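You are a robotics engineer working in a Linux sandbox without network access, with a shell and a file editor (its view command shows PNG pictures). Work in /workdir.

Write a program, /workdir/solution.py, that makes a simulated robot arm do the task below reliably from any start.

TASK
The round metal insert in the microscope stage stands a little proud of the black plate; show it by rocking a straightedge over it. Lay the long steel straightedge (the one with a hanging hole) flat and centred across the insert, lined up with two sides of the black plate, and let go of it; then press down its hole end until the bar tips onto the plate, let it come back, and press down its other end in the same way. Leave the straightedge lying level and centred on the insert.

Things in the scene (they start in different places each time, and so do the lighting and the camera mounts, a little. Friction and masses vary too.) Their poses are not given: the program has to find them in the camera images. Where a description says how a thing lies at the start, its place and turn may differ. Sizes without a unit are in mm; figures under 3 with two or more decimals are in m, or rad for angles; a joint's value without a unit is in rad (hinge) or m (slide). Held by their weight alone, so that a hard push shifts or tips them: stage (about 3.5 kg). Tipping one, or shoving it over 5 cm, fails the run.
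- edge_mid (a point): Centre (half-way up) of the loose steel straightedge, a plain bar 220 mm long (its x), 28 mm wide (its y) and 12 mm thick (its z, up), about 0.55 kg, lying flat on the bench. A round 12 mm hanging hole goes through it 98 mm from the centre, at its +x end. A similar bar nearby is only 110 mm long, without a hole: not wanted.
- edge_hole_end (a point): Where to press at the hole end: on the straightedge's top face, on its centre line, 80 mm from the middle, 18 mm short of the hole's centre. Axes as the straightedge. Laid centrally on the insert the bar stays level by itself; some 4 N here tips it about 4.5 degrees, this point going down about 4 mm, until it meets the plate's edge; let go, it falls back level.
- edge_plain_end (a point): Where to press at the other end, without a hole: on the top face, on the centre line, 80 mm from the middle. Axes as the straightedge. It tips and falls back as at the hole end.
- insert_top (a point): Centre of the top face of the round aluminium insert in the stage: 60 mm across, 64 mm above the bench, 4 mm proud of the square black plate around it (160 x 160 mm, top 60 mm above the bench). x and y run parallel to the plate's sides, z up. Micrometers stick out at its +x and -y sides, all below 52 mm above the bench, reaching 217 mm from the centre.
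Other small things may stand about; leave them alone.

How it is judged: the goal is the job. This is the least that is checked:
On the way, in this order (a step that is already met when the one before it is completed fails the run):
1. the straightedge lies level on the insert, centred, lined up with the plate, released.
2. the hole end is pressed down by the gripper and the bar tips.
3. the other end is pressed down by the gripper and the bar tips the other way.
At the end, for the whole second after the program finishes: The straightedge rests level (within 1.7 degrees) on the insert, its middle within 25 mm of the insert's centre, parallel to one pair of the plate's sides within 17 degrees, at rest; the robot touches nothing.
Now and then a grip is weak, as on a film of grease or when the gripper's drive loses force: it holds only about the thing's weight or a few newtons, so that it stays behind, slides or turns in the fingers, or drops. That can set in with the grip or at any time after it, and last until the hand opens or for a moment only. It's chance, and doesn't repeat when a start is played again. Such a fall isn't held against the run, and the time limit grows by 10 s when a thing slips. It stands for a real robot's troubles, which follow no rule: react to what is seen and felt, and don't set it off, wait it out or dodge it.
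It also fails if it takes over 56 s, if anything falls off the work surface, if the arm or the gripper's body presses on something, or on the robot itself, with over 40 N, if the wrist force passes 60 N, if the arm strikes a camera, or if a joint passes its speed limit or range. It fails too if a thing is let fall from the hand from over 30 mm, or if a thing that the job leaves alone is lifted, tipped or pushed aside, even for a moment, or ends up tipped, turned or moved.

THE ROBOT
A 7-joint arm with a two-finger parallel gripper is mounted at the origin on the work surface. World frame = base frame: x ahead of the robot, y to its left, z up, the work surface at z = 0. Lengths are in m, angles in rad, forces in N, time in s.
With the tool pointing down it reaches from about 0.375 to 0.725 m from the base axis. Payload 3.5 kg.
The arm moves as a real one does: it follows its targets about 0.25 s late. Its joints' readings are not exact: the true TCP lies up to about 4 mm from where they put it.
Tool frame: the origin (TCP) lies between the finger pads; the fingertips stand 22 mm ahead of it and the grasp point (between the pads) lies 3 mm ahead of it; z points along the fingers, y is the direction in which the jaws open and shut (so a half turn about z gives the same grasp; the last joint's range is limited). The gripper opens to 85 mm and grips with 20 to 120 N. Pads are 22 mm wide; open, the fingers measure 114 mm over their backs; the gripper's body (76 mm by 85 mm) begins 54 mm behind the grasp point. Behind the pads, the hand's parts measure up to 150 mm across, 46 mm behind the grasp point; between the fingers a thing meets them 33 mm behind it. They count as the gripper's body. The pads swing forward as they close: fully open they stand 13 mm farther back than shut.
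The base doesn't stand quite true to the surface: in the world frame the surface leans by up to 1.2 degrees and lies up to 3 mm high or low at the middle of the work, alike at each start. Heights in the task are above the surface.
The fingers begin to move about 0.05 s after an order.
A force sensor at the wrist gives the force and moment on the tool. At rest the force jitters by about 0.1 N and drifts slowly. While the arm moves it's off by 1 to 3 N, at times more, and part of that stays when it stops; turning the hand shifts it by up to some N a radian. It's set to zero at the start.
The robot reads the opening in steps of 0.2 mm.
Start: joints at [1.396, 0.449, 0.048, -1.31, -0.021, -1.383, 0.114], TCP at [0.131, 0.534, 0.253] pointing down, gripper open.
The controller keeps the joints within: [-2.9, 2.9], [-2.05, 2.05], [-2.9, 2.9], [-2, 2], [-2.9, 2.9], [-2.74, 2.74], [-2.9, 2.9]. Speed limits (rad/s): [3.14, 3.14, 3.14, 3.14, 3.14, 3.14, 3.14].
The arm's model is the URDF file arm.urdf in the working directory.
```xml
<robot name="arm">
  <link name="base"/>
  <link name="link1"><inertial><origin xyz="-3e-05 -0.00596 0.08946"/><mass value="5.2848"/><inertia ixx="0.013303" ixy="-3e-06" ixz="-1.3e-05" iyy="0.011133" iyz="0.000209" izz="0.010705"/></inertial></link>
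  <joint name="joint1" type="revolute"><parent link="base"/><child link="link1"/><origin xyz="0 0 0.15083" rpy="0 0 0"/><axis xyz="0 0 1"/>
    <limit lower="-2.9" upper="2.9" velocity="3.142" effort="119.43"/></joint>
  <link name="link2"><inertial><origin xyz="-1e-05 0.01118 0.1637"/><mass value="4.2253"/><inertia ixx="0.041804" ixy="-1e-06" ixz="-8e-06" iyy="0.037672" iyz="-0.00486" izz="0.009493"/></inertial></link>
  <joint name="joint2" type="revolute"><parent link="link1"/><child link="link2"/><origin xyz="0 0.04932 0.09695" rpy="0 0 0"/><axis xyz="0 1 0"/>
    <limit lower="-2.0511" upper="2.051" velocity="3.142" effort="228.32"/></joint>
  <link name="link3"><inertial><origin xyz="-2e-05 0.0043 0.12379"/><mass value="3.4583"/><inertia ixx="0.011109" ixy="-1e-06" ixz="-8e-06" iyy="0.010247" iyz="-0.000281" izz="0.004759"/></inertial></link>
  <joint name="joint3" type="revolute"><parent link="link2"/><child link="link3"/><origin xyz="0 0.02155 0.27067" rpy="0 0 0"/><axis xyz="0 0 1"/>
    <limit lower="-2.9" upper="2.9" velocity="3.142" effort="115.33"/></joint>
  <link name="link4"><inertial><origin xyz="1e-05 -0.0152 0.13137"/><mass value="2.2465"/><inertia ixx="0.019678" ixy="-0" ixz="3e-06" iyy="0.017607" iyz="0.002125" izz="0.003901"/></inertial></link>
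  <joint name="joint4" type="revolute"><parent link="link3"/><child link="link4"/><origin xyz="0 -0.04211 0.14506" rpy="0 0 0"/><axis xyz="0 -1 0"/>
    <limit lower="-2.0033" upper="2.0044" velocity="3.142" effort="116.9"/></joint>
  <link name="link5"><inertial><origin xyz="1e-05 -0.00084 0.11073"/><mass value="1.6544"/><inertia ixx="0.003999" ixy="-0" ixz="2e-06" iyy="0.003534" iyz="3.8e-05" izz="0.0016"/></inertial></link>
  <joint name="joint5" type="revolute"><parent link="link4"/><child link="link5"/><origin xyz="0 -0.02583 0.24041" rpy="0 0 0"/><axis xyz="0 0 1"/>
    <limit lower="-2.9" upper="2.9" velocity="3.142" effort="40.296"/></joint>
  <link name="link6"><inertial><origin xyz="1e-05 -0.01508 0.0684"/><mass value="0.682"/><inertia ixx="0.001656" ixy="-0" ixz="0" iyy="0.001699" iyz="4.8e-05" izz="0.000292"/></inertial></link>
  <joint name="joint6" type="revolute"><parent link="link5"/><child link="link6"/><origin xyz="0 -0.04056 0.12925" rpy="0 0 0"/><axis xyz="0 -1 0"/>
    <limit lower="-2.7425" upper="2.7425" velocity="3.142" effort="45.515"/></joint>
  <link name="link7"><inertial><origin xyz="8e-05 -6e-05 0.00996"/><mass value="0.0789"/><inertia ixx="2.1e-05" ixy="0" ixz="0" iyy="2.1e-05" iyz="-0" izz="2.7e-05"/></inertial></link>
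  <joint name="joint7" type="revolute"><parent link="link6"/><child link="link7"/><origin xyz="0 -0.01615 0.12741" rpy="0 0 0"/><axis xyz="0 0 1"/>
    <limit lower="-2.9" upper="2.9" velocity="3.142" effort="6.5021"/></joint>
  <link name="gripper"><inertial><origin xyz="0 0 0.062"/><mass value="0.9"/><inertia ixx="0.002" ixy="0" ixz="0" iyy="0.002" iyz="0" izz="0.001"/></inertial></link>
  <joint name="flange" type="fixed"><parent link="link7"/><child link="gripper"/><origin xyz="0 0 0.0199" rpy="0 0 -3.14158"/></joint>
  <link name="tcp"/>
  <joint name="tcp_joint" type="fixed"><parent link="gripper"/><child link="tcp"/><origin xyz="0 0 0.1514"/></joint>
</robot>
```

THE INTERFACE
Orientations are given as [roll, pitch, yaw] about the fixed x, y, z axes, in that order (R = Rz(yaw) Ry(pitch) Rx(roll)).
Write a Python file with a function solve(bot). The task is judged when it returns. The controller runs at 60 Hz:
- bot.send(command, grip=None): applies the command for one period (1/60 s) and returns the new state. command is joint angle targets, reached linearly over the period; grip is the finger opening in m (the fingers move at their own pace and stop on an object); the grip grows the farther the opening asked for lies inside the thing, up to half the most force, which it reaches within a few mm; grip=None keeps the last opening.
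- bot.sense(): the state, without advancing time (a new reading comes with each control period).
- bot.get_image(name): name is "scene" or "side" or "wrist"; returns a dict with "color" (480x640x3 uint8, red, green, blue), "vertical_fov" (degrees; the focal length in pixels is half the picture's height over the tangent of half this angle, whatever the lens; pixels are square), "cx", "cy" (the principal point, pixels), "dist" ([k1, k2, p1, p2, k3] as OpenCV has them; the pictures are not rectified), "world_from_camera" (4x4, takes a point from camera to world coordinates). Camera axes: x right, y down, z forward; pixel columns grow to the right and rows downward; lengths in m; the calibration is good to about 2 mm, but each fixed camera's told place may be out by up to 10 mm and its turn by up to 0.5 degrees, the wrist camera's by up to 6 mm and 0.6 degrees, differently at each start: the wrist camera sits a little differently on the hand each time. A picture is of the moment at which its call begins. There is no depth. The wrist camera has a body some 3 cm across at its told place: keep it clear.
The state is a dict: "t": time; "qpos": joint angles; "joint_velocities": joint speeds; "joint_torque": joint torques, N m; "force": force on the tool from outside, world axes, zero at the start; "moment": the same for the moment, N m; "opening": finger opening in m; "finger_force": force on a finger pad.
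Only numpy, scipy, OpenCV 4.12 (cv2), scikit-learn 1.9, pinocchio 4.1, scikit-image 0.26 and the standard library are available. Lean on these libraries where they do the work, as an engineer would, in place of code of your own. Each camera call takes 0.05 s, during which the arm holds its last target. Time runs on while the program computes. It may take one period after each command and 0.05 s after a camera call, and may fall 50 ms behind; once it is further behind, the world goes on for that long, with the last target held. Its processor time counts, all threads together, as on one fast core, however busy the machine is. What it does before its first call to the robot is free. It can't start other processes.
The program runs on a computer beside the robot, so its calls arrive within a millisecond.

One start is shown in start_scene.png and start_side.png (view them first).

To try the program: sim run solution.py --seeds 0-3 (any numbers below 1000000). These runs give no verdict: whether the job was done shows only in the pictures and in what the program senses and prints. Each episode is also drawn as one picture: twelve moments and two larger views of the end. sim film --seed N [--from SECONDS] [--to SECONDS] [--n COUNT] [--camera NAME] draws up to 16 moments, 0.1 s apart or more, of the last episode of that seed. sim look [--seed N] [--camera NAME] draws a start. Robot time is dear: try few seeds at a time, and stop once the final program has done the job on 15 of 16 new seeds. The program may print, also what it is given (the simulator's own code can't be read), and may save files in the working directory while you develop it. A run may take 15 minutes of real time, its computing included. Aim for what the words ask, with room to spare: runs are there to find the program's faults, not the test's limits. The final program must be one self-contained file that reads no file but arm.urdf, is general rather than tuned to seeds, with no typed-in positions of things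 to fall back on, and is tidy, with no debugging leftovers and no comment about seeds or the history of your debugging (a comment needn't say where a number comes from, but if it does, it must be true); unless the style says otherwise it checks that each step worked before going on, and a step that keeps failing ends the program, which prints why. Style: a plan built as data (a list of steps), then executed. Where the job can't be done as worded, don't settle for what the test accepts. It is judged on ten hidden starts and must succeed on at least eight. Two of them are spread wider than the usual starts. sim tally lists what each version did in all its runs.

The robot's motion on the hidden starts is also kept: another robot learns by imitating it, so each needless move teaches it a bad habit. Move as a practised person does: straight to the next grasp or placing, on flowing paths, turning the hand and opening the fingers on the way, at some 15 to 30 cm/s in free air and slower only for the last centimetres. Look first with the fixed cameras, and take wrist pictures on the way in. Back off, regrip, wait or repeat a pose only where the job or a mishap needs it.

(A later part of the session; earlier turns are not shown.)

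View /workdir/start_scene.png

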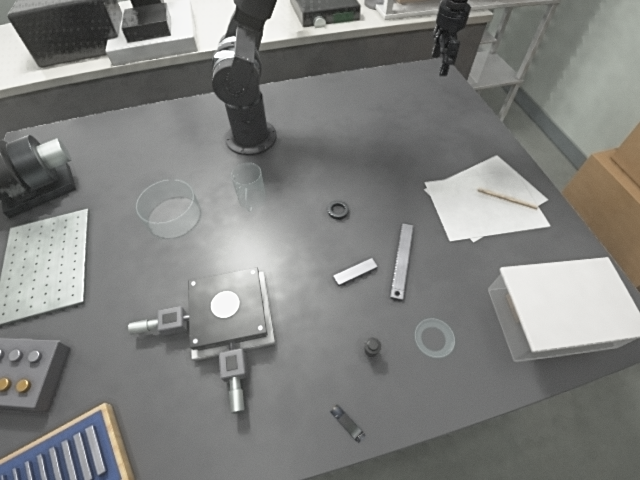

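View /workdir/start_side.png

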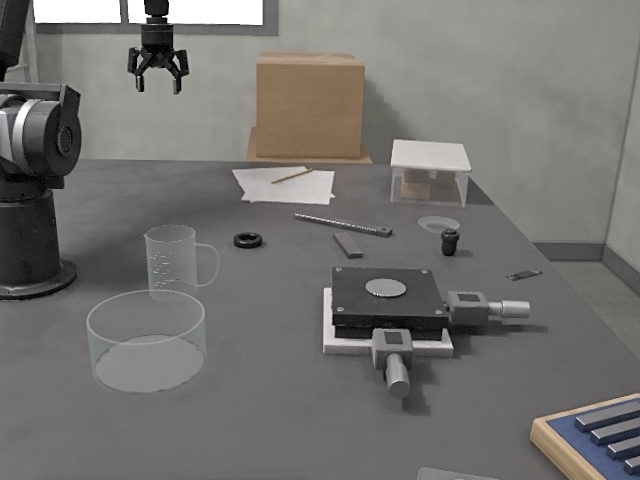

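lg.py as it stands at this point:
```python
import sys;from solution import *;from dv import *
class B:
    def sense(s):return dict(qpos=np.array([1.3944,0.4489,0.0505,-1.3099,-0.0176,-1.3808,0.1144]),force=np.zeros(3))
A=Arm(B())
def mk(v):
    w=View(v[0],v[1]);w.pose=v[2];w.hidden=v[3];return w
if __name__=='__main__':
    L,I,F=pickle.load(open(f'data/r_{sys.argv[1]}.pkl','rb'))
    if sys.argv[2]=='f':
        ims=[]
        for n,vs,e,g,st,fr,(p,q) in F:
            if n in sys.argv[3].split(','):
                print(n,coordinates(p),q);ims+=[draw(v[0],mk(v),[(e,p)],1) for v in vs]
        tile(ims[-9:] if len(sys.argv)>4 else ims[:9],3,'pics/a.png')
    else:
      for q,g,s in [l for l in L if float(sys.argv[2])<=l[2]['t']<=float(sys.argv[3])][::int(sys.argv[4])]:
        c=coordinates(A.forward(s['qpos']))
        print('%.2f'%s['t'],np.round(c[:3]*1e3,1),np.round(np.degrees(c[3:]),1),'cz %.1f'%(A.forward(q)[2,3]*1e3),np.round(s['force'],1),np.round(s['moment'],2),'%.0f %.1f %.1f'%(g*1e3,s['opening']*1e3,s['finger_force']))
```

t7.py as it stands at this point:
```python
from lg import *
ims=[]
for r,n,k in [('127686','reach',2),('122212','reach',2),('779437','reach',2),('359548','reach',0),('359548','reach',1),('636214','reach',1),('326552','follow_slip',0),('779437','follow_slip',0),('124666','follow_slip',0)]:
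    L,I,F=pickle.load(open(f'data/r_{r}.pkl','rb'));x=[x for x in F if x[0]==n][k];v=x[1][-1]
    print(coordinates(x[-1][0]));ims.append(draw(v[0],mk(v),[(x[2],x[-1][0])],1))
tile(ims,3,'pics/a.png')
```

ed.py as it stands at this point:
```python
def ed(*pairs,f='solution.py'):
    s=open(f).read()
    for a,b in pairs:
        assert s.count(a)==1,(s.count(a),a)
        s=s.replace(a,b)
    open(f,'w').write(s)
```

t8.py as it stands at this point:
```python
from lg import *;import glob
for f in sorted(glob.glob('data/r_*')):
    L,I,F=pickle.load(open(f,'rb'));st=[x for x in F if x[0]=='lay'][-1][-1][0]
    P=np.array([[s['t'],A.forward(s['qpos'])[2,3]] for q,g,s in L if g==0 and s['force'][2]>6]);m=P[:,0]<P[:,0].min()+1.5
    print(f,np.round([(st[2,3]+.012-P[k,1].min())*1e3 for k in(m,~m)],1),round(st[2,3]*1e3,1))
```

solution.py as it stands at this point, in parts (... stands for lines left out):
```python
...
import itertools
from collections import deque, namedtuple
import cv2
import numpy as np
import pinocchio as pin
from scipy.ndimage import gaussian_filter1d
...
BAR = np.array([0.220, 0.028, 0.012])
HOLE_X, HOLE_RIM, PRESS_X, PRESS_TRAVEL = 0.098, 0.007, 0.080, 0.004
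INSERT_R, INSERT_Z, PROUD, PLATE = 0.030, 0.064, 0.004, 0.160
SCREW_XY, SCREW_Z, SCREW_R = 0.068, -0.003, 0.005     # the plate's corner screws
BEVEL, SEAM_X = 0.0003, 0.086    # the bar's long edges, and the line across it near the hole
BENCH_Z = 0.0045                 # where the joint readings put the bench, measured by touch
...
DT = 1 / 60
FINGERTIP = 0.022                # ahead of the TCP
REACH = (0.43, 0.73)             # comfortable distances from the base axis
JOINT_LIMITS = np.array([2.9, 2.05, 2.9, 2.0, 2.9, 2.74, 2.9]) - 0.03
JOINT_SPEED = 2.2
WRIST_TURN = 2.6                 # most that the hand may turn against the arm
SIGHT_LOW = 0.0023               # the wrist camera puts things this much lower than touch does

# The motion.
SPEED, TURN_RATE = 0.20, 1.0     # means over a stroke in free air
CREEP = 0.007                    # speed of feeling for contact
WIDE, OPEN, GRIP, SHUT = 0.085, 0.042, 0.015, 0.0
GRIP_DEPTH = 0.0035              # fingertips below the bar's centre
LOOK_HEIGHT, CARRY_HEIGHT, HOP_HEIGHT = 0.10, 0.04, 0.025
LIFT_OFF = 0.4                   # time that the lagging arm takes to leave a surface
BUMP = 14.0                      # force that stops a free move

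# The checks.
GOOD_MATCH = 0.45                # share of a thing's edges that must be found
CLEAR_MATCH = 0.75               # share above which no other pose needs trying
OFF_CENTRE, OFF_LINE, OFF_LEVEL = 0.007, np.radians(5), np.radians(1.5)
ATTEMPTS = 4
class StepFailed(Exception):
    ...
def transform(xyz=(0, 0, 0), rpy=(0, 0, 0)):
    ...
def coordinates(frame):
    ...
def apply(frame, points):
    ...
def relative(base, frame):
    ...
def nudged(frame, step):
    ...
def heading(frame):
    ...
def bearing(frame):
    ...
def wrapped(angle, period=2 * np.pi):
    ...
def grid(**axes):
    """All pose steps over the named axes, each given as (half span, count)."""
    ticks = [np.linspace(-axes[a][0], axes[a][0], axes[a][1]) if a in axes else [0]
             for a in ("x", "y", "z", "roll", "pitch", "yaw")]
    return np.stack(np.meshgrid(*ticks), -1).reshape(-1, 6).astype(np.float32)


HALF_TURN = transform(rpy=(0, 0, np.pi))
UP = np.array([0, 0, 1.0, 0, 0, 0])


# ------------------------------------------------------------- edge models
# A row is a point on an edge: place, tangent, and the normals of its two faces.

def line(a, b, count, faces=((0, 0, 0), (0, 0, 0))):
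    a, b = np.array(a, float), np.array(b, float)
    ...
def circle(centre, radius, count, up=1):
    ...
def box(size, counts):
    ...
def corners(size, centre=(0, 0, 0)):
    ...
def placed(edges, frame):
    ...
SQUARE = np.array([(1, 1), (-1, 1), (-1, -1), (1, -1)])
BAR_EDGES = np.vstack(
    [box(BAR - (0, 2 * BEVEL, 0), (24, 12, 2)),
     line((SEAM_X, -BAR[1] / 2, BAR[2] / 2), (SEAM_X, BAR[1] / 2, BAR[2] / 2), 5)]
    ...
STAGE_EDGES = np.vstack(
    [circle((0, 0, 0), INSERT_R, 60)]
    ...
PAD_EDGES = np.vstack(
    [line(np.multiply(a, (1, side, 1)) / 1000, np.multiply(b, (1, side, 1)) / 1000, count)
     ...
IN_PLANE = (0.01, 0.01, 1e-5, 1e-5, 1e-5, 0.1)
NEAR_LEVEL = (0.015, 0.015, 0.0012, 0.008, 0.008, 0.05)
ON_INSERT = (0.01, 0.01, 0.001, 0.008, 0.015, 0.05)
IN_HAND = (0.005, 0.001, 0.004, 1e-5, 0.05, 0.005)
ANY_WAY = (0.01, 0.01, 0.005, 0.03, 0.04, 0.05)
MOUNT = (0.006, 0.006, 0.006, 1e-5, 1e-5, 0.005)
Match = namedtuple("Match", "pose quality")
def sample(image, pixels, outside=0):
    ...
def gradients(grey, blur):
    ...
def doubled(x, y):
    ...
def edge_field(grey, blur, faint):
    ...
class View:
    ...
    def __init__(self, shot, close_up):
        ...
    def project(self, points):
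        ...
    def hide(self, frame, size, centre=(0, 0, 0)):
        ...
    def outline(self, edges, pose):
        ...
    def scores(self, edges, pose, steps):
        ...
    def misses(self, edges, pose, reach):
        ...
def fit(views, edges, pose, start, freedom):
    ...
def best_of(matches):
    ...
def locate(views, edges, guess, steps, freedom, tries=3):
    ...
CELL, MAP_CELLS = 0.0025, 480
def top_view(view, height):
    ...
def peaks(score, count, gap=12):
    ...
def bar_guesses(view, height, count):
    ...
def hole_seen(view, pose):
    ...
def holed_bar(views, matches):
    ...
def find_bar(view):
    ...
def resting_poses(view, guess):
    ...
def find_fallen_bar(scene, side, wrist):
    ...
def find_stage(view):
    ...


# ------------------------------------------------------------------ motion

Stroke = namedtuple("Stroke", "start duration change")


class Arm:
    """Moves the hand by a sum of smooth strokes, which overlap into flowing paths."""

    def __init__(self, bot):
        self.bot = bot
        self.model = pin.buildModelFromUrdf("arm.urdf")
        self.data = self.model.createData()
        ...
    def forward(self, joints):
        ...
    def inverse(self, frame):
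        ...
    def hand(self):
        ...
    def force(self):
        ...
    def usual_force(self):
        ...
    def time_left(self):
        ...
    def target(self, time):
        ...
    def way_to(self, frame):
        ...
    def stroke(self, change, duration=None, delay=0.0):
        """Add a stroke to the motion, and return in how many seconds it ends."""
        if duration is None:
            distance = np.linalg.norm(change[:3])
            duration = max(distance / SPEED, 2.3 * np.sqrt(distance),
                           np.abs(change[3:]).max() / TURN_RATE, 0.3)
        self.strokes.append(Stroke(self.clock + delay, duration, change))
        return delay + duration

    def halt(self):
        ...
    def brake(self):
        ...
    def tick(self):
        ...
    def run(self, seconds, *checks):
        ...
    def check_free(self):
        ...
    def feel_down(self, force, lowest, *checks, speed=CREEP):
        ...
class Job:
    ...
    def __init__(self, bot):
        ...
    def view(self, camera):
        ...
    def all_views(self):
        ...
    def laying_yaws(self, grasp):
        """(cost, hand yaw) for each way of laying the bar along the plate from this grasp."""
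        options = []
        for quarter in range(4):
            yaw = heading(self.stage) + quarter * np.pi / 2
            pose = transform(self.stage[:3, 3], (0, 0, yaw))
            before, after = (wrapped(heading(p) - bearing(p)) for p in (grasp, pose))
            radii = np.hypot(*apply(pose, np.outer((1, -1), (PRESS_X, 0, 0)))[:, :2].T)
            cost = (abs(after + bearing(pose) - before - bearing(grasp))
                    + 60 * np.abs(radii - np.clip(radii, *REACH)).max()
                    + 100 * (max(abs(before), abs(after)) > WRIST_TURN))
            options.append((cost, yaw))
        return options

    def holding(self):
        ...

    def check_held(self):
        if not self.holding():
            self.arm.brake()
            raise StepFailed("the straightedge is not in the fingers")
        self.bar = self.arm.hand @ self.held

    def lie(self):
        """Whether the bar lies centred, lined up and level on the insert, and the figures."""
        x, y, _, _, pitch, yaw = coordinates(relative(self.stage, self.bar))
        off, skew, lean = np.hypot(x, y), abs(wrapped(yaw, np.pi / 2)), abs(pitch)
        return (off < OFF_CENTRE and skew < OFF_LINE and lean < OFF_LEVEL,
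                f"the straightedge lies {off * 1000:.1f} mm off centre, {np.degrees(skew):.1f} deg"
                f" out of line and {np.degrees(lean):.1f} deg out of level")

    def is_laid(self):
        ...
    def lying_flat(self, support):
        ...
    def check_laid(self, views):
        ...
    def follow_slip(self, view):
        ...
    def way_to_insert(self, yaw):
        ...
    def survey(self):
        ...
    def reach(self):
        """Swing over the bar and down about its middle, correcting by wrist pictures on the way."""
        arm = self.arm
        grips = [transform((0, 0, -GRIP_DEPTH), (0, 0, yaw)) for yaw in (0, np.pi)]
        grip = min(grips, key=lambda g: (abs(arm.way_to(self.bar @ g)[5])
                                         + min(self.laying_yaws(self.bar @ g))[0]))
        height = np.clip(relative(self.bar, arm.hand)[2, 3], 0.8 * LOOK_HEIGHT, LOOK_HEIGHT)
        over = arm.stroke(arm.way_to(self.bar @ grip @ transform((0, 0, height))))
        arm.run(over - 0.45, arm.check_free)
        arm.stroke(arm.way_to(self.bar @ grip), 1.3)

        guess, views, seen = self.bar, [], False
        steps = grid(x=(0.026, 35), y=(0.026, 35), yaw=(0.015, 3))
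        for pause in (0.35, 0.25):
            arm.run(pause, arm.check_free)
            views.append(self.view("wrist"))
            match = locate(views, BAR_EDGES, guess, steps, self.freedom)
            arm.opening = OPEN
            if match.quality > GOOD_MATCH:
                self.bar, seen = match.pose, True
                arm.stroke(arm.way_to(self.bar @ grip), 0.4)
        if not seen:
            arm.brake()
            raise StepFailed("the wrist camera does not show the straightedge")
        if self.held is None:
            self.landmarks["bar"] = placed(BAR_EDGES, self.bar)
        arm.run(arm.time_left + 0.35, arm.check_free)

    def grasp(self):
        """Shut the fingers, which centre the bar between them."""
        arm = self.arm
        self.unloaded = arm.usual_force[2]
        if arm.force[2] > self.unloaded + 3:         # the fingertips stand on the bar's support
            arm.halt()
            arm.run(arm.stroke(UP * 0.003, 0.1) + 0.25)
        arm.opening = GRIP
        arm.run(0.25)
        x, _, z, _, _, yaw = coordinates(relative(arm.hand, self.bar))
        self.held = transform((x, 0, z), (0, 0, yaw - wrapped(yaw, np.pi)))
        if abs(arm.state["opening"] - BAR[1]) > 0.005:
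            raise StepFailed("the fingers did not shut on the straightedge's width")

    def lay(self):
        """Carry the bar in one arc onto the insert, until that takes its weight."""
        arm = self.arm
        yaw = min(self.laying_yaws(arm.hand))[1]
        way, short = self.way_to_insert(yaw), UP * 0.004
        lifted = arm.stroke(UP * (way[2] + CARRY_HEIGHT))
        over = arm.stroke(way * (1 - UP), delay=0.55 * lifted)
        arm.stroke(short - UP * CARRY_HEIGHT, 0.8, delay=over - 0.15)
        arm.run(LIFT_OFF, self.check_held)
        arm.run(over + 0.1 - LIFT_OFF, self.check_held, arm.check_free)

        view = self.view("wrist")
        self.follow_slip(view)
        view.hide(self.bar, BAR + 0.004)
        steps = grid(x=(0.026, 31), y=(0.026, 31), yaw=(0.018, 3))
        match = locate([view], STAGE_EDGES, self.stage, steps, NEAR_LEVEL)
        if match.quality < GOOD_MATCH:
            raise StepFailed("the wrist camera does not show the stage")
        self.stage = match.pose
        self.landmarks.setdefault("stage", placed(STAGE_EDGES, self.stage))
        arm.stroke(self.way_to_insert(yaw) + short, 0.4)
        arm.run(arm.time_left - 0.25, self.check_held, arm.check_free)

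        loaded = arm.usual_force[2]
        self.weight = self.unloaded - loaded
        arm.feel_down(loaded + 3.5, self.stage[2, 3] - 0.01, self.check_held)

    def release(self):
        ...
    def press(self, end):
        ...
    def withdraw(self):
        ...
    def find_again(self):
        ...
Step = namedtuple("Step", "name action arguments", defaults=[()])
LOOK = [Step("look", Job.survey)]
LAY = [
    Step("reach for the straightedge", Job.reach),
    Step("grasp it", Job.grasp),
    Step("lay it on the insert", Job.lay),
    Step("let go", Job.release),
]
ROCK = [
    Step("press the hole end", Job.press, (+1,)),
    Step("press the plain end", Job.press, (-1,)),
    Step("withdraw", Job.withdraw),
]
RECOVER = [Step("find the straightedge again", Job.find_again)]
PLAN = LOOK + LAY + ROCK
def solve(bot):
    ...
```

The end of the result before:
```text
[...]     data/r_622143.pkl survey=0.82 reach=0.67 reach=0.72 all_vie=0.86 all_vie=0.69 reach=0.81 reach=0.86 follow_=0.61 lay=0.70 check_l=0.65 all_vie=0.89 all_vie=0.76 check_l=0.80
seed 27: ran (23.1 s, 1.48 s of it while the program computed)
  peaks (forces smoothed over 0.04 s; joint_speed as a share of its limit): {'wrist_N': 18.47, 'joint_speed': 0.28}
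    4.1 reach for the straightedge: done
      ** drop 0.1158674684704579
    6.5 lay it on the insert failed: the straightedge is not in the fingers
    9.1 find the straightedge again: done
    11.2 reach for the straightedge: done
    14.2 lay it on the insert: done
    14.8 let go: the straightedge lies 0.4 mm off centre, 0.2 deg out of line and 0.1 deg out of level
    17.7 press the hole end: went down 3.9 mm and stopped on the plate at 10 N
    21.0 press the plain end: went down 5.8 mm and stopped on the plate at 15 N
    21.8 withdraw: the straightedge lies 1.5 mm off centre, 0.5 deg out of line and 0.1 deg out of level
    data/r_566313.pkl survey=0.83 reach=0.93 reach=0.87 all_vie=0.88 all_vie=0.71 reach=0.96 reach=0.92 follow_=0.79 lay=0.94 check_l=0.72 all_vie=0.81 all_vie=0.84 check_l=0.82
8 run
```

```bash
cd /workdir; python3 lg.py 662891 10.3 11 3; python3 lg.py 145960 10.5 11 3; cat > t7.py <<'E'
from lg import *
ims=[]
for r in ['662891','145960','951872','530098']:
    L,I,F=pickle.load(open(f'data/r_{r}.pkl','rb'));x=[x for x in F if x[0]=='reach'][2];v=x[1][-1]
    y=[x for x in F if x[0]=='find_fallen_bar']
    print(coordinates(x[3]),coordinates(x[-1][0]),[round(k[-1][1],2) for k in y]);ims.append(draw(v[0],mk(v),[(x[2],x[-1][0])],1))
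    ims+=[draw(v[0],mk(v),[(x[2][::2],x[3])],3,(640,480)) for v in y[0][1][:2]]
tile(ims,3,'pics/a.png')
E
python3 t7.py
```

View /workdir/pics/a.png

```text
10.32 [ 574.7 -135.9   95.1] [-0.   5.   0.7] cz 70.6 [ 1.8 -1.3 -0.2] [-0.01 -0.07  0.02] 42 42.1 0.0
10.38 [ 574.  -136.4   89.3] [-0.   5.   0.7] cz 64.5 [ 1.9 -1.7  0.9] [-0.01 -0.07  0.04] 42 42.1 0.0
10.43 [ 573.4 -136.7   84.1] [-0.   4.8  0.7] cz 58.7 [ 0.8 -0.4  0.2] [-0.   -0.06  0.03] 42 42.1 0.0
10.47 [ 572.8 -136.9   79. ] [-0.1  4.7  0.6] cz 53.2 [ 1.2 -1.2  0.3] [ 0.   -0.07  0.03] 42 42.1 0.0
10.53 [ 572.1 -137.2   73.8] [-0.1  4.4  0.6] cz 47.9 [ 1.6 -1.5 -0.3] [-0.   -0.06  0.03] 42 42.1 0.0
10.57 [ 571.4 -137.4   68.5] [-0.2  4.2  0.6] cz 42.9 [ 1.6 -0.5  0.8] [-0.   -0.06  0.03] 42 42.1 0.0
10.62 [ 570.8 -137.5   63.3] [-0.2  4.   0.6] cz 38.1 [ 0.8 -0.1 -0.2] [-0.   -0.05  0.03] 42 42.1 0.0
10.68 [ 570.6 -137.9   61.1] [-0.5  3.7  0.7] cz 45.4 [-2.9  8.  42.1] [ 0.48  1.36 -0.26] 42 42.1 20.8
10.72 [ 570.8 -138.2   60.4] [-0.8  3.5  0.8] cz 61.2 [-14.9  15.3  76.9] [ 1.    3.79 -0.6 ] 42 42.1 38.4
10.51 [ 484.5 -104.6   93.5] [ 0.6  2.6 -4.3] cz 68.1 [-1.   0.3  0.2] [-0.01 -0.04 -0.01] 42 42.1 0.0
10.56 [ 484.  -105.4   88.2] [ 0.7  2.5 -4.3] cz 62.2 [-1.5 -1.  -0.3] [-0.03 -0.04 -0.01] 42 42.1 0.0
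10.61 [ 483.3 -106.    82.9] [ 0.7  2.3 -4.3] cz 56.7 [-0.6  0.1  0.6] [-0.03 -0.03 -0.  ] 42 42.1 0.0
10.66 [ 482.5 -106.3   77.5] [ 0.7  2.3 -4.3] cz 51.4 [-1.2  0.1  0.7] [-0.03 -0.03 -0.01] 42 42.1 0.0
10.71 [ 481.6 -106.3   72. ] [ 0.8  2.2 -4.3] cz 46.4 [-0.9  0.3  1.7] [-0.04 -0.04 -0.01] 42 42.1 0.0
10.76 [ 480.5 -106.    66.6] [ 0.9  2.3 -4.3] cz 41.7 [-0.  -0.3  1.8] [-0.04 -0.02 -0.  ] 42 42.1 0.0
10.81 [ 479.5 -105.4   61.3] [ 1.   2.3 -4.3] cz 37.4 [-1.   1.1  1.8] [-0.04 -0.03 -0.01] 42 42.1 0.0
10.86 [ 478.6 -104.8   56.1] [ 1.1  2.4 -4.3] cz 33.5 [-0.  -0.2  2.2] [-0.03 -0.02 -0.  ] 42 42.1 0.0
10.91 [ 478.4 -105.    53.9] [ 1.   2.5 -4.3] cz 47.2 [-7.6  9.6 51.4] [ 0.31  1.71 -0.28] 42 42.1 24.9
[ 0.5671 -0.1363  0.0212  0.     -0.1025 -3.1288] [ 0.5649 -0.1364  0.02    0.0009 -0.0732 -3.131 ] [np.float64(0.4), np.float64(0.44), np.float64(0.41), np.float64(0.44), np.float64(0.43), np.float64(0.44), np.float64(0.4), np.float64(0.45)]
[ 0.4819 -0.1022  0.0279 -0.0099 -0.0568  3.0651] [ 0.4774 -0.1096  0.0253 -0.0113 -0.0339  3.0643] [np.float64(0.43), np.float64(0.39), np.float64(0.45), np.float64(0.44), np.float64(0.43), np.float64(0.39), np.float64(0.42), np.float64(0.44)]
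[ 0.4854 -0.0987  0.0105  0.     -0.      0.1492] [ 0.4822 -0.0991  0.0092 -0.0001 -0.0032  0.146 ] [np.float64(0.59), np.float64(0.53), np.float64(0.58), np.float64(0.52), np.float64(0.6), np.float64(0.53), np.float64(0.55), np.float64(0.52)]
[ 0.54   -0.0645  0.0426 -0.0009  0.2849  1.3548] [ 0.5401 -0.0638  0.0459  0.0005  0.2998  1.356 ] [np.float64(0.7), np.float64(0.59), np.float64(0.67), np.float64(0.59), np.float64(0.68), np.float64(0.61), np.float64(0.64), np.float64(0.6)]
```

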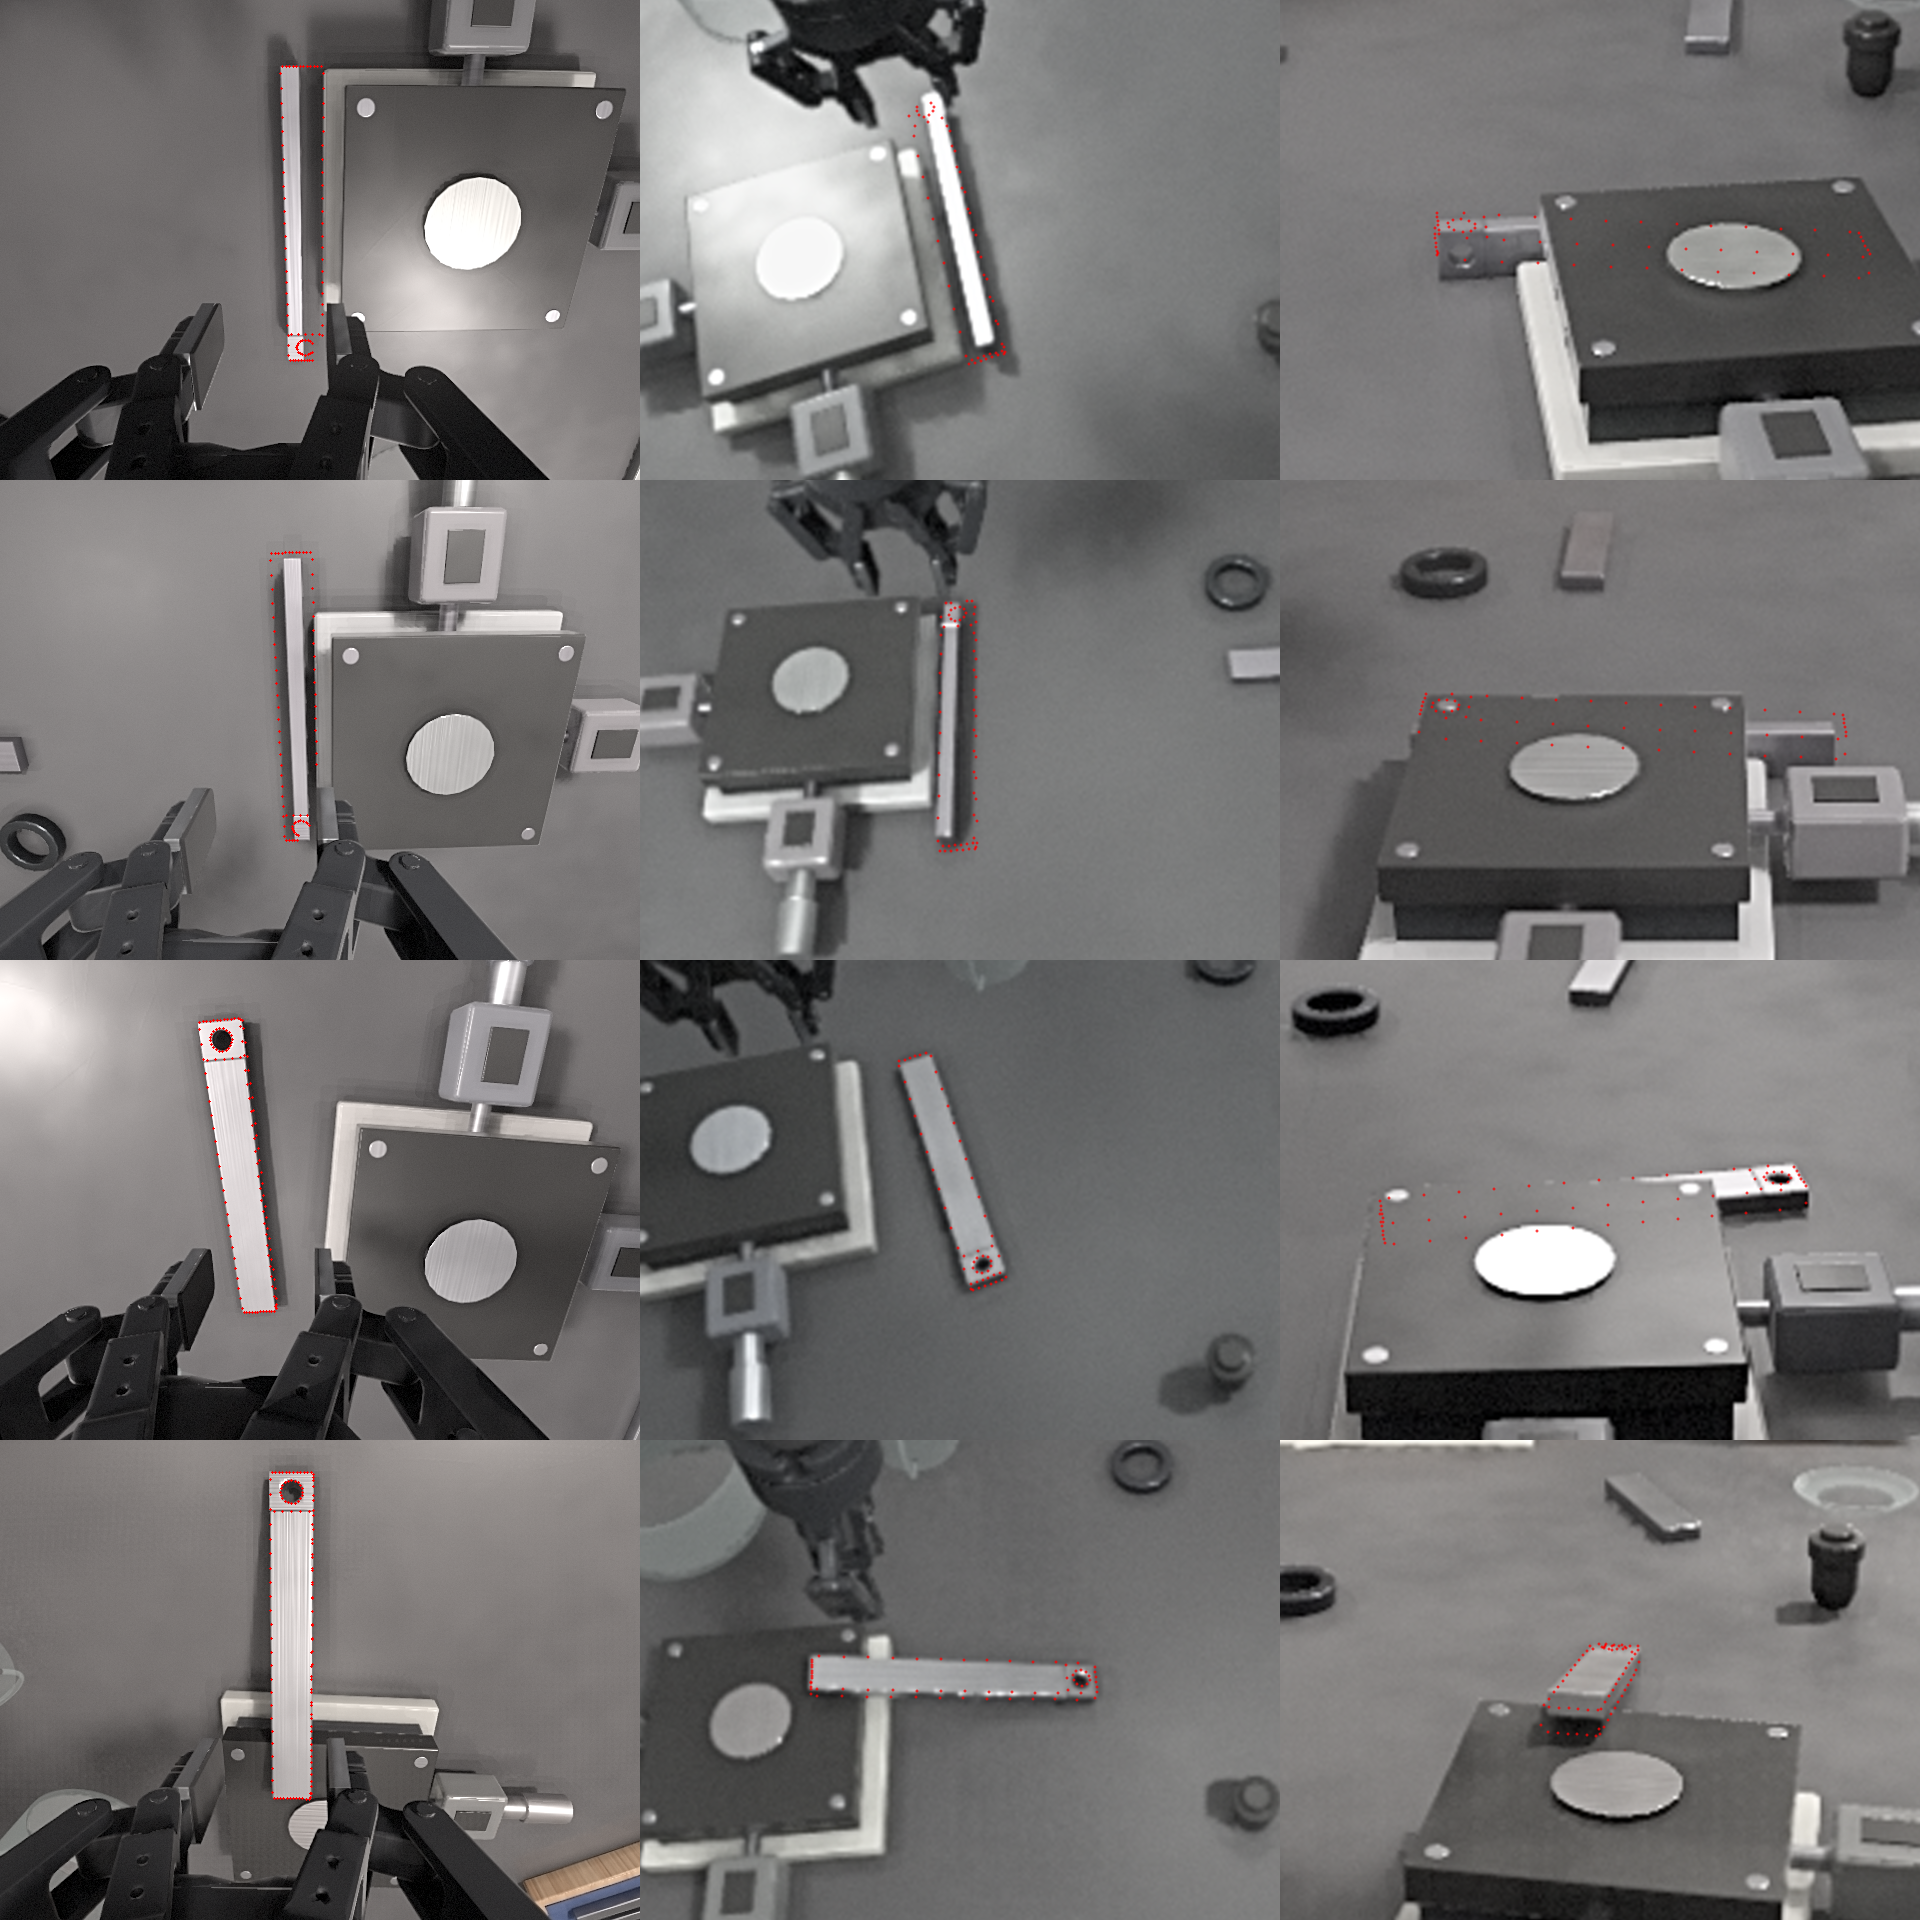

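```bash
cd /workdir; python3 - <<'E'
from ed import ed
ed(('''along the plate from this grasp."""
        options = []
''','''along the plate from this grasp.

        End-on is preferred: a bar that falls across the plate's edge can be taken again,
        while one that falls along it rolls off and ends up tight against the stage.
        """
        dx, dy = (self.stage - grasp)[:2, 3]
        options = []
'''),
("""                    + 60 * np.abs""","""                    + 2 * abs(np.sin(yaw - np.arctan2(dy, dx)))
                    + 60 * np.abs"""),
("    def lie(self):",'''    def check_room(self):
        """Fail if the bar lies so close beside the stage that a finger would strike the plate."""
        bar = relative(self.stage, self.bar)
        fingers = apply(bar, corners((*FINGER_SPAN, 0)))
        if bar[2, 3] < -BAR[2] and np.abs(fingers[:, :2]).max(1).min() < PLATE / 2:
            raise StepFailed("the straightedge lies too close beside the stage for the fingers")

    def lie(self):'''),
("""        arm = self.arm
        grips =""","""        self.check_room()
        arm = self.arm
        grips ="""),
("GRIP_DEPTH = 0.0035 ","FINGER_SPAN = (0.022, OPEN + 0.029)\nGRIP_DEPTH = 0.0035 "),
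("""        over = arm.stroke(way * (1 - UP), delay=0.55 * lifted)
""","""        clear, crossing = 0.55 * lifted, stroke_time(way * (1, 1, 0, 1.25, 1.25, 1.25))
        arm.stroke(way * TURNS, crossing / 1.25, delay=clear)
        over = arm.stroke(way * (1 - UP - TURNS), crossing, delay=clear)
"""),
("""        if duration is None:
            distance = np.linalg.norm(change[:3])
            duration = max(distance / SPEED, 2.3 * np.sqrt(distance),
                           np.abs(change[3:]).max() / TURN_RATE, 0.3)
""","        duration = duration or stroke_time(change)\n"),
("class Arm:",'''def stroke_time(change):
    distance, turn = np.linalg.norm(change[:3]), np.abs(change[3:]).max()
    return max(distance / SPEED, 2.3 * np.sqrt(distance), turn / TURN_RATE, 0.3)


class Arm:'''),
("UP = np.array([0, 0, 1.0, 0, 0, 0])\n","UP, TURNS = np.array([0, 0, 1.0, 0, 0, 0]), np.array([0, 0, 0, 1.0, 1.0, 1.0])\n"),
)
E
cat > turn.py <<'E'

def _g(job):
    a=job.arm;a.run(a.stroke(np.r_[a.hand[:3,0]*.014,0,0,0])+.4);Job.grasp(job)
LAY[1]=Step("grasp it",_g);PLAN=LOOK+LAY+ROCK;LAY[1]=Step("grasp it",Job.grasp)
def _hook(s,g):
    if g==GRIP and not hasattr(s,'done'):
        s.n=getattr(s,'n',0)+1
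        if s.n>55:
            if s.b.sense()['finger_force']<9:s.done=1;_pr('  ** loose until',s.n)
            return .0245+(s.n-55)*.00008
    return g
E
F='grep -v -e drawn -e printed -e look:.done -e grasp.it:.done'
cat solution.py tail.py drop.py > devd.py; cat solution.py tail.py turn.py > devt.py; (sim run devd.py --seeds 20;sim run devd.py --seeds 24-26; sim run devt.py --seeds 28-30) | $F | sed 's/<genexp=[0-9.]* //g'
```

```text
seed 20: ran (22.69 s, 1.74 s of it while the program computed)
  peaks (forces smoothed over 0.04 s; joint_speed as a share of its limit): {'wrist_N': 16.04, 'joint_speed': 0.56}
    4.2 reach for the straightedge: done
      ** drop 0.1737279713138477
    6.8 lay it on the insert failed: the straightedge is not in the fingers
    9.6 find the straightedge again: done
    11.6 reach for the straightedge: done
    14.0 lay it on the insert: done
    14.6 let go: the straightedge lies 2.4 mm off centre, 0.4 deg out of line and 0.3 deg out of level
    17.5 press the hole end: went down 4.2 mm and stopped on the plate at 10 N
    20.6 press the plain end: went down 4.2 mm and stopped on the plate at 12 N
    21.3 withdraw: the straightedge lies 2.6 mm off centre, 0.7 deg out of line and 0.1 deg out of level
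    data/r_662891.pkl survey=0.80 reach=0.95 reach=0.95 all_vie=0.78 all_vie=0.67 reach=0.93 reach=0.93 follow_=0.88 lay=0.82 check_l=0.90 all_vie=0.75 all_vie=0.77 check_l=0.76
1 run
seed 24: ran (24.27 s, 1.66 s of it while the program computed)
  peaks (forces smoothed over 0.04 s; joint_speed as a share of its limit): {'wrist_N': 17.25, 'joint_speed': 0.42}
    4.4 reach for the straightedge: done
      ** drop 0.10033321909222406
    7.6 lay it on the insert failed: the straightedge is not in the fingers
    10.2 find the straightedge again: done
    12.3 reach for the straightedge: done
    15.5 lay it on the insert: done
    16.1 let go: the straightedge lies 0.4 mm off centre, 0.2 deg out of line and 0.1 deg out of level
    19.0 press the hole end: went down 5.0 mm and stopped on the plate at 10 N
    22.2 press the plain end: went down 4.7 mm and stopped on the plate at 13 N
    23.0 withdraw: the straightedge lies 0.9 mm off centre, 1.7 deg out of line and 0.2 deg out of level
    data/r_951872.pkl survey=0.77 reach=0.91 reach=0.93 all_vie=0.89 all_vie=0.85 reach=0.93 reach=0.94 follow_=0.76 lay=0.78 check_l=0.69 all_vie=0.89 all_vie=0.74 check_l=0.82
seed 25: ran (23.27 s, 1.78 s of it while the program computed)
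  peaks (forces smoothed over 0.04 s; joint_speed as a share of its limit): {'wrist_N': 15.64, 'joint_speed': 0.41}
    4.3 reach for the straightedge: done
      ** drop 0.15700485361144714
    6.9 lay it on the insert failed: the straightedge is not in the fingers
    9.7 find the straightedge again: done
    11.7 reach for the straightedge: done
    14.7 lay it on the insert: done
    15.2 let go: the straightedge lies 0.7 mm off centre, 0.0 deg out of line and 0.1 deg out of level
    18.1 press the hole end: went down 4.2 mm and stopped on the plate at 11 N
    21.2 press the plain end: went down 4.5 mm and stopped on the plate at 12 N
    22.0 withdraw: the straightedge lies 1.9 mm off centre, 2.1 deg out of line and 0.3 deg out of level
    data/r_145960.pkl survey=0.80 reach=0.96 reach=0.92 all_vie=0.91 all_vie=0.62 reach=0.77 reach=0.87 follow_=0.78 lay=0.80 check_l=0.70 all_vie=0.85 all_vie=0.79 check_l=0.76
seed 26: ran (26.99 s, 3.04 s of it while the program computed)
  peaks (forces smoothed over 0.04 s; joint_speed as a share of its limit): {'wrist_N': 17.18, 'joint_speed': 0.53}
    3.6 reach for the straightedge: done
      ** drop 0.1663410110679484
    6.2 lay it on the insert failed: the straightedge is not in the fingers
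    9.0 find the straightedge again: done
    11.0 reach for the straightedge: done
    11.6 lay it on the insert failed: the straightedge is not in the fingers
    13.9 find the straightedge again: done
    15.7 reach for the straightedge: done
    18.6 lay it on the insert: done
    19.2 let go: the straightedge lies 0.7 mm off centre, 0.2 deg out of line and 0.3 deg out of level
    21.9 press the hole end: went down 2.9 mm and stopped on the plate at 10 N
    24.9 press the plain end: went down 3.4 mm and stopped on the plate at 10 N
    25.7 withdraw: the straightedge lies 1.8 mm off centre, 1.9 deg out of line and 0.0 deg out of level
    data/r_622143.pkl survey=0.82 reach=0.65 reach=0.72 all_vie=0.86 all_vie=0.69 reach=0.92 reach=0.91 all_vie=0.86 all_vie=0.69 reach=0.92 reach=0.87 follow_=0.59 lay=0.68 check_l=0.67 all_vie=0.89 all_vie=0.77 check_l=0.78
3 run
seed 28: ran (23.87 s, 1.62 s of it while the program computed)
  peaks (forces smoothed over 0.04 s; joint_speed as a share of its limit): {'wrist_N': 10.71, 'joint_speed': 0.22}
    4.7 reach for the straightedge: done
      ** loose until 100
    7.2 lay it on the insert failed: the straightedge is not in the fingers
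    9.8 find the straightedge again: done
    12.1 reach for the straightedge: done
    15.4 lay it on the insert: done
    16.0 let go: the straightedge lies 1.2 mm off centre, 0.5 deg out of line and 0.2 deg out of level
    18.7 press the hole end: went down 3.0 mm and stopped on the plate at 10 N
    21.8 press the plain end: went down 4.1 mm and stopped on the plate at 10 N
    22.6 withdraw: the straightedge lies 3.3 mm off centre, 0.2 deg out of line and 0.3 deg out of level
    data/r_302415.pkl survey=0.90 reach=0.90 reach=0.87 all_vie=0.89 all_vie=0.66 reach=0.90 reach=0.87 follow_=0.62 lay=0.84 check_l=0.70 all_vie=0.86 all_vie=0.78 check_l=0.87
seed 29: ran (22.46 s, 0.29 s of it while the program computed)
  peaks (forces smoothed over 0.04 s; joint_speed as a share of its limit): {'wrist_N': 15.54, 'joint_speed': 0.29}
    4.6 reach for the straightedge: done
      ** loose until 100
    7.1 lay it on the insert failed: the straightedge is not in the fingers
    8.4 find the straightedge again: done
    10.4 reach for the straightedge: done
    13.9 lay it on the insert: done
    14.5 let go: the straightedge lies 0.4 mm off centre, 0.0 deg out of line and 0.2 deg out of level
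    17.3 press the hole end: went down 3.3 mm and stopped on the plate at 11 N
    20.4 press the plain end: went down 4.1 mm and stopped on the plate at 11 N
    21.2 withdraw: the straightedge lies 2.2 mm off centre, 2.1 deg out of line and 0.1 deg out of level
    data/r_740818.pkl survey=0.75 reach=0.83 reach=0.79 reach=0.95 reach=0.93 follow_=0.63 lay=0.78 check_l=0.72 all_vie=0.76 all_vie=0.79 check_l=0.78
seed 30: ran (17.16 s, 0.29 s of it while the program computed)
  peaks (forces smoothed over 0.04 s; joint_speed as a share of its limit): {'wrist_N': 14.43, 'joint_speed': 0.22}
    4.0 reach for the straightedge: done
      ** loose until 100
    8.6 lay it on the insert: done
    9.2 let go: the straightedge lies 1.4 mm off centre, 0.1 deg out of line and 0.2 deg out of level
    12.0 press the hole end: went down 4.4 mm and stopped on the plate at 11 N
    15.1 press the plain end: went down 4.3 mm and stopped on the plate at 14 N
    15.9 withdraw: the straightedge lies 2.4 mm off centre, 3.1 deg out of line and 0.2 deg out of level
    data/r_667070.pkl survey=0.87 reach=0.70 reach=0.66 follow_=0.67 lay=0.77 check_l=0.79 all_vie=0.93 all_vie=0.69 check_l=0.81
3 run
```

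```bash
cd /workdir; cat > t8.py <<'E'
from lg import *;import glob,types,solution as S
S.print=lambda *a:0
for f in sorted(glob.glob('data/r_*')):
    L,I,F=pickle.load(open(f,'rb'));c=[x[-1][0] for x in F if x[0]=='check_laid'][-2:]
    sg=np.sign(c[0][0,1]);d=coordinates(relative(*c))
    P=np.array([[s['t'],*relative(c[0],A.forward(s['qpos']))[:3,3]*1e3] for q,g,s in L if g==0 and s['finger_force']>.5 and s['opening']<.002]);P[:,2]*=sg
    o=''
    for k in(P[:,1]>0,P[:,1]<0):
        p=P[k];i=p[:,3].argmin();o+=' | y0 %.1f down %.1f up %.1f'%(p[0,2],p[i,2]-p[0,2],p[-1,2]-p[i,2])
    x=[x for x in F if x[0]=='follow_slip'][-1];r=[]
    for pit,z in((.2,.002),(-.12,.004),(0,.005)):
        j=types.SimpleNamespace(bar=x[3]@transform((0,0,z),(0,pit,0)),arm=A);Job.follow_slip(j,mk((*x[1][0][:3],x[1][0][3]*(np.arange(480)[:,None]>295).astype('u1'))));e=coordinates(relative(x[3],j.bar));r.append('%.0f,%.0f,%.0fd'%(e[0]*1e3,e[2]*1e3,np.degrees(e[4])))
    print(f[7:13],'dx %.1f dy %.1f yaw %.1f'%(d[0]*1e3,d[1]*sg*1e3,np.degrees(d[5])*sg),o,r)
E
python3 t8.py
```

```text
145960 dx -1.0 dy 1.6 yaw 2.1  | y0 0.1 down 0.0 up -0.6 | y0 1.0 down -1.0 up -1.2 ['1,-1,-1d', '0,4,-7d', '-0,5,-0d']
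302415 dx -2.6 dy 1.1 yaw -0.7  | y0 0.3 down -0.0 up -0.1 | y0 0.0 down 0.2 up -0.3 ['-0,2,11d', '-2,3,-0d', '-0,5,0d']
530098 dx -1.8 dy 1.0 yaw 1.6  | y0 0.1 down 0.1 up -0.6 | y0 0.7 down -0.7 up -1.0 ['1,4,3d', '-0,4,-7d', '0,5,0d']
566313 dx 0.9 dy 0.5 yaw 0.3  | y0 0.2 down -0.3 up 0.1 | y0 -0.0 down -0.6 up 0.1 ['-1,2,-1d', '-1,2,-1d', '0,5,0d']
572963 dx -0.1 dy 1.1 yaw 2.2  | y0 -0.1 down -0.2 up -0.0 | y0 1.1 down -1.3 up -1.0 ['-0,2,11d', '-0,4,-7d', '0,5,0d']
622143 dx -1.4 dy 1.7 yaw 1.7  | y0 -0.2 down 0.1 up -0.4 | y0 1.1 down -0.8 up -1.2 ['0,2,11d', '0,4,-7d', '0,5,0d']
662891 dx 1.4 dy 1.7 yaw -1.1  | y0 0.8 down -0.9 up -1.1 | y0 0.3 down -0.5 up -0.5 ['-2,-0,-1d', '-2,1,-2d', '0,5,0d']
667070 dx 0.9 dy 1.2 yaw -2.9  | y0 1.2 down -1.3 up -1.0 | y0 -0.0 down 0.2 up 0.2 ['0,2,11d', '-2,6,3d', '0,5,0d']
740818 dx -2.1 dy 0.7 yaw 2.0  | y0 -0.1 down 0.0 up -0.4 | y0 0.8 down -1.1 up -1.2 ['-0,5,2d', '0,-0,-3d', '-0,5,-0d']
951872 dx -0.1 dy 1.3 yaw -1.9  | y0 0.7 down -0.6 up -1.0 | y0 0.0 down -0.1 up -0.2 ['-0,0,-2d', '-0,1,-2d', '0,5,0d']
973993 dx -2.6 dy 1.0 yaw 0.4  | y0 0.2 down 0.0 up -0.5 | y0 0.4 down -0.4 up -0.5 ['-0,2,11d', '0,4,-7d', '-0,5,0d']
```

```bash
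cd /workdir; cat > t10.py <<'E'
from lg import *;import glob,time
for f in sorted(glob.glob('data/r_*')+glob.glob('old/r_*')):
    L,I,F=pickle.load(open(f,'rb'));x=[x for x in F if x[0]=='follow_slip']
    if not x:continue
    x=x[-1];v=mk(x[1][0]);v.hidden=v.hidden*(np.arange(480)[:,None]>295).astype('u1');r=[]
    for pit,z in((0,0),(.2,.002),(-.12,.004),(-.3,0)):
        b=x[3]@transform((0,0,z),(0,pit,0));t=time.process_time()
        still=v.scores(BAR_EDGES,b,grid(x=(.003,5),y=(.001,3),z=(.002,5),pitch=(.02,5))).max()
        st=grid(x=(0.012, 13),y=(.001,3), z=(0.008, 9), pitch=(0.04, 5));M=[]
        for p in np.linspace(-.4,.4,9):
            g=b@transform(rpy=(0,p,0));s=v.scores(BAR_EDGES,g,st);M.append(Match(nudged(g,st[s.argmax()]),s.max()))
        m=best_of(M);e=coordinates(relative(x[3],m.pose));r.append('%.2f>%.2f (%3.0f %3.0f %3.0fd)'%(still,m.quality,e[0]*1e3,e[2]*1e3,np.degrees(e[4])))
    print(f[-10:-4],' | '.join(r),round(time.process_time()-t,3))
E
OMP_NUM_THREADS=1 python3 t10.py
```

```text
145960 0.27>0.27 (  0  -4  -0d) | 0.18>0.27 ( -0  -4   0d) | 0.25>0.27 (  0  -4  -0d) | 0.12>0.27 (  0  -4   0d) 0.008
302415 0.35>0.34 ( -1   6   3d) | 0.28>0.34 ( -1   8   3d) | 0.23>0.34 ( -2   6   2d) | 0.17>0.34 ( -1   6   3d) 0.016
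530098 0.31>0.33 (  1   6   3d) | 0.24>0.32 (  0   6   3d) | 0.21>0.31 (  1  12   7d) | 0.15>0.33 (  1   6   3d) 0.015
566313 0.32>0.32 ( -0  -2  -2d) | 0.20>0.31 (  0  -2  -2d) | 0.21>0.30 (  0  -2  -2d) | 0.15>0.32 ( -0  -2  -2d) 0.013
572963 0.32>0.33 (  0   4   3d) | 0.24>0.33 (  0   6   5d) | 0.21>0.33 (  0   2   1d) | 0.17>0.33 (  0   4   3d) 0.015
622143 0.31>0.31 (  0   2   0d) | 0.22>0.31 (  0   6   3d) | 0.20>0.31 (  0   2  -0d) | 0.12>0.31 (  0   2   0d) 0.015
662891 0.24>0.26 ( -2   2  -3d) | 0.16>0.26 ( -2  -2  -1d) | 0.25>0.25 ( -2  -2  -1d) | 0.17>0.26 ( -2   2  -3d) 0.008
667070 0.33>0.31 ( -2   4   3d) | 0.28>0.32 ( -1  -6  -3d) | 0.23>0.33 ( -1  -4  -5d) | 0.15>0.31 ( -2   4   3d) 0.014
740818 0.36>0.36 ( -0   4   1d) | 0.25>0.36 ( -0   4   1d) | 0.24>0.36 (  0   2  -0d) | 0.18>0.36 ( -0   4   1d) 0.015
951872 0.28>0.27 ( -0  -0  -1d) | 0.14>0.27 (  0  -0  -1d) | 0.25>0.27 (  0  -2   1d) | 0.13>0.27 ( -0  -0  -1d) 0.008
973993 0.32>0.33 (  1   8   3d) | 0.24>0.33 (  1   8   3d) | 0.19>0.33 (  1  -4  -5d) | 0.16>0.33 (  1   8   3d) 0.017
051674 0.36>0.36 ( -0  -2  -1d) | 0.30>0.36 ( -0  -2  -1d) | 0.23>0.35 ( -0   2   2d) | 0.15>0.36 ( -0  -2  -1d) 0.015
122212 0.26>0.27 ( -1   6  -3d) | 0.14>0.26 ( -0   6  -3d) | 0.26>0.26 ( -0  -2   2d) | 0.15>0.27 ( -1   6  -3d) 0.008
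124666 0.31>0.31 (  0   0   1d) | 0.23>0.30 ( -0  -0   1d) | 0.20>0.31 (  0  -2  -0d) | 0.16>0.31 (  0   0   1d) 0.016
127686 0.27>0.27 ( -0   0   0d) | 0.14>0.26 (  0   2  -1d) | 0.24>0.26 (  0   2  -1d) | 0.17>0.27 ( -0   0   0d) 0.007
326552 0.23>0.23 ( -0   4  -2d) | 0.18>0.23 ( -0   6  -5d) | 0.23>0.24 (  0   4  -2d) | 0.15>0.23 ( -0   4  -2d) 0.007
359548 0.30>0.30 (  0  -4  -2d) | 0.24>0.31 ( -1  10   3d) | 0.22>0.30 ( -1  12   3d) | 0.15>0.30 (  0  -4  -2d) 0.016
381292 0.32>0.33 (  1  -6   3d) | 0.28>0.33 (  1  -4   3d) | 0.15>0.34 (  0  -4  -0d) | 0.19>0.33 (  1  -6   3d) 0.018
413169 0.24>0.25 ( -2  -0  -3d) | 0.19>0.24 ( -2  -0  -3d) | 0.24>0.24 ( -2  -2  -2d) | 0.16>0.25 ( -2  -0  -3d) 0.007
636214 0.23>0.23 ( -2   4  -5d) | 0.14>0.22 ( -2   4  -5d) | 0.21>0.22 ( -2   2  -3d) | 0.10>0.23 ( -2   4  -5d) 0.008
779437 0.18>0.18 ( -0   0  -1d) | 0.09>0.18 ( -0  -0  -1d) | 0.17>0.18 (  0   2  -2d) | 0.08>0.18 ( -0   0  -1d) 0.006
810407 0.24>0.26 ( -7   3 -13d) | 0.18>0.26 ( -2  -0  -3d) | 0.25>0.26 ( -2   2  -5d) | 0.16>0.26 ( -7   3 -13d) 0.008
853581 0.25>0.25 ( -0   0  -2d) | 0.16>0.24 ( -0  -0  -2d) | 0.23>0.24 (  0   2  -3d) | 0.16>0.25 ( -0   0  -2d) 0.007
```

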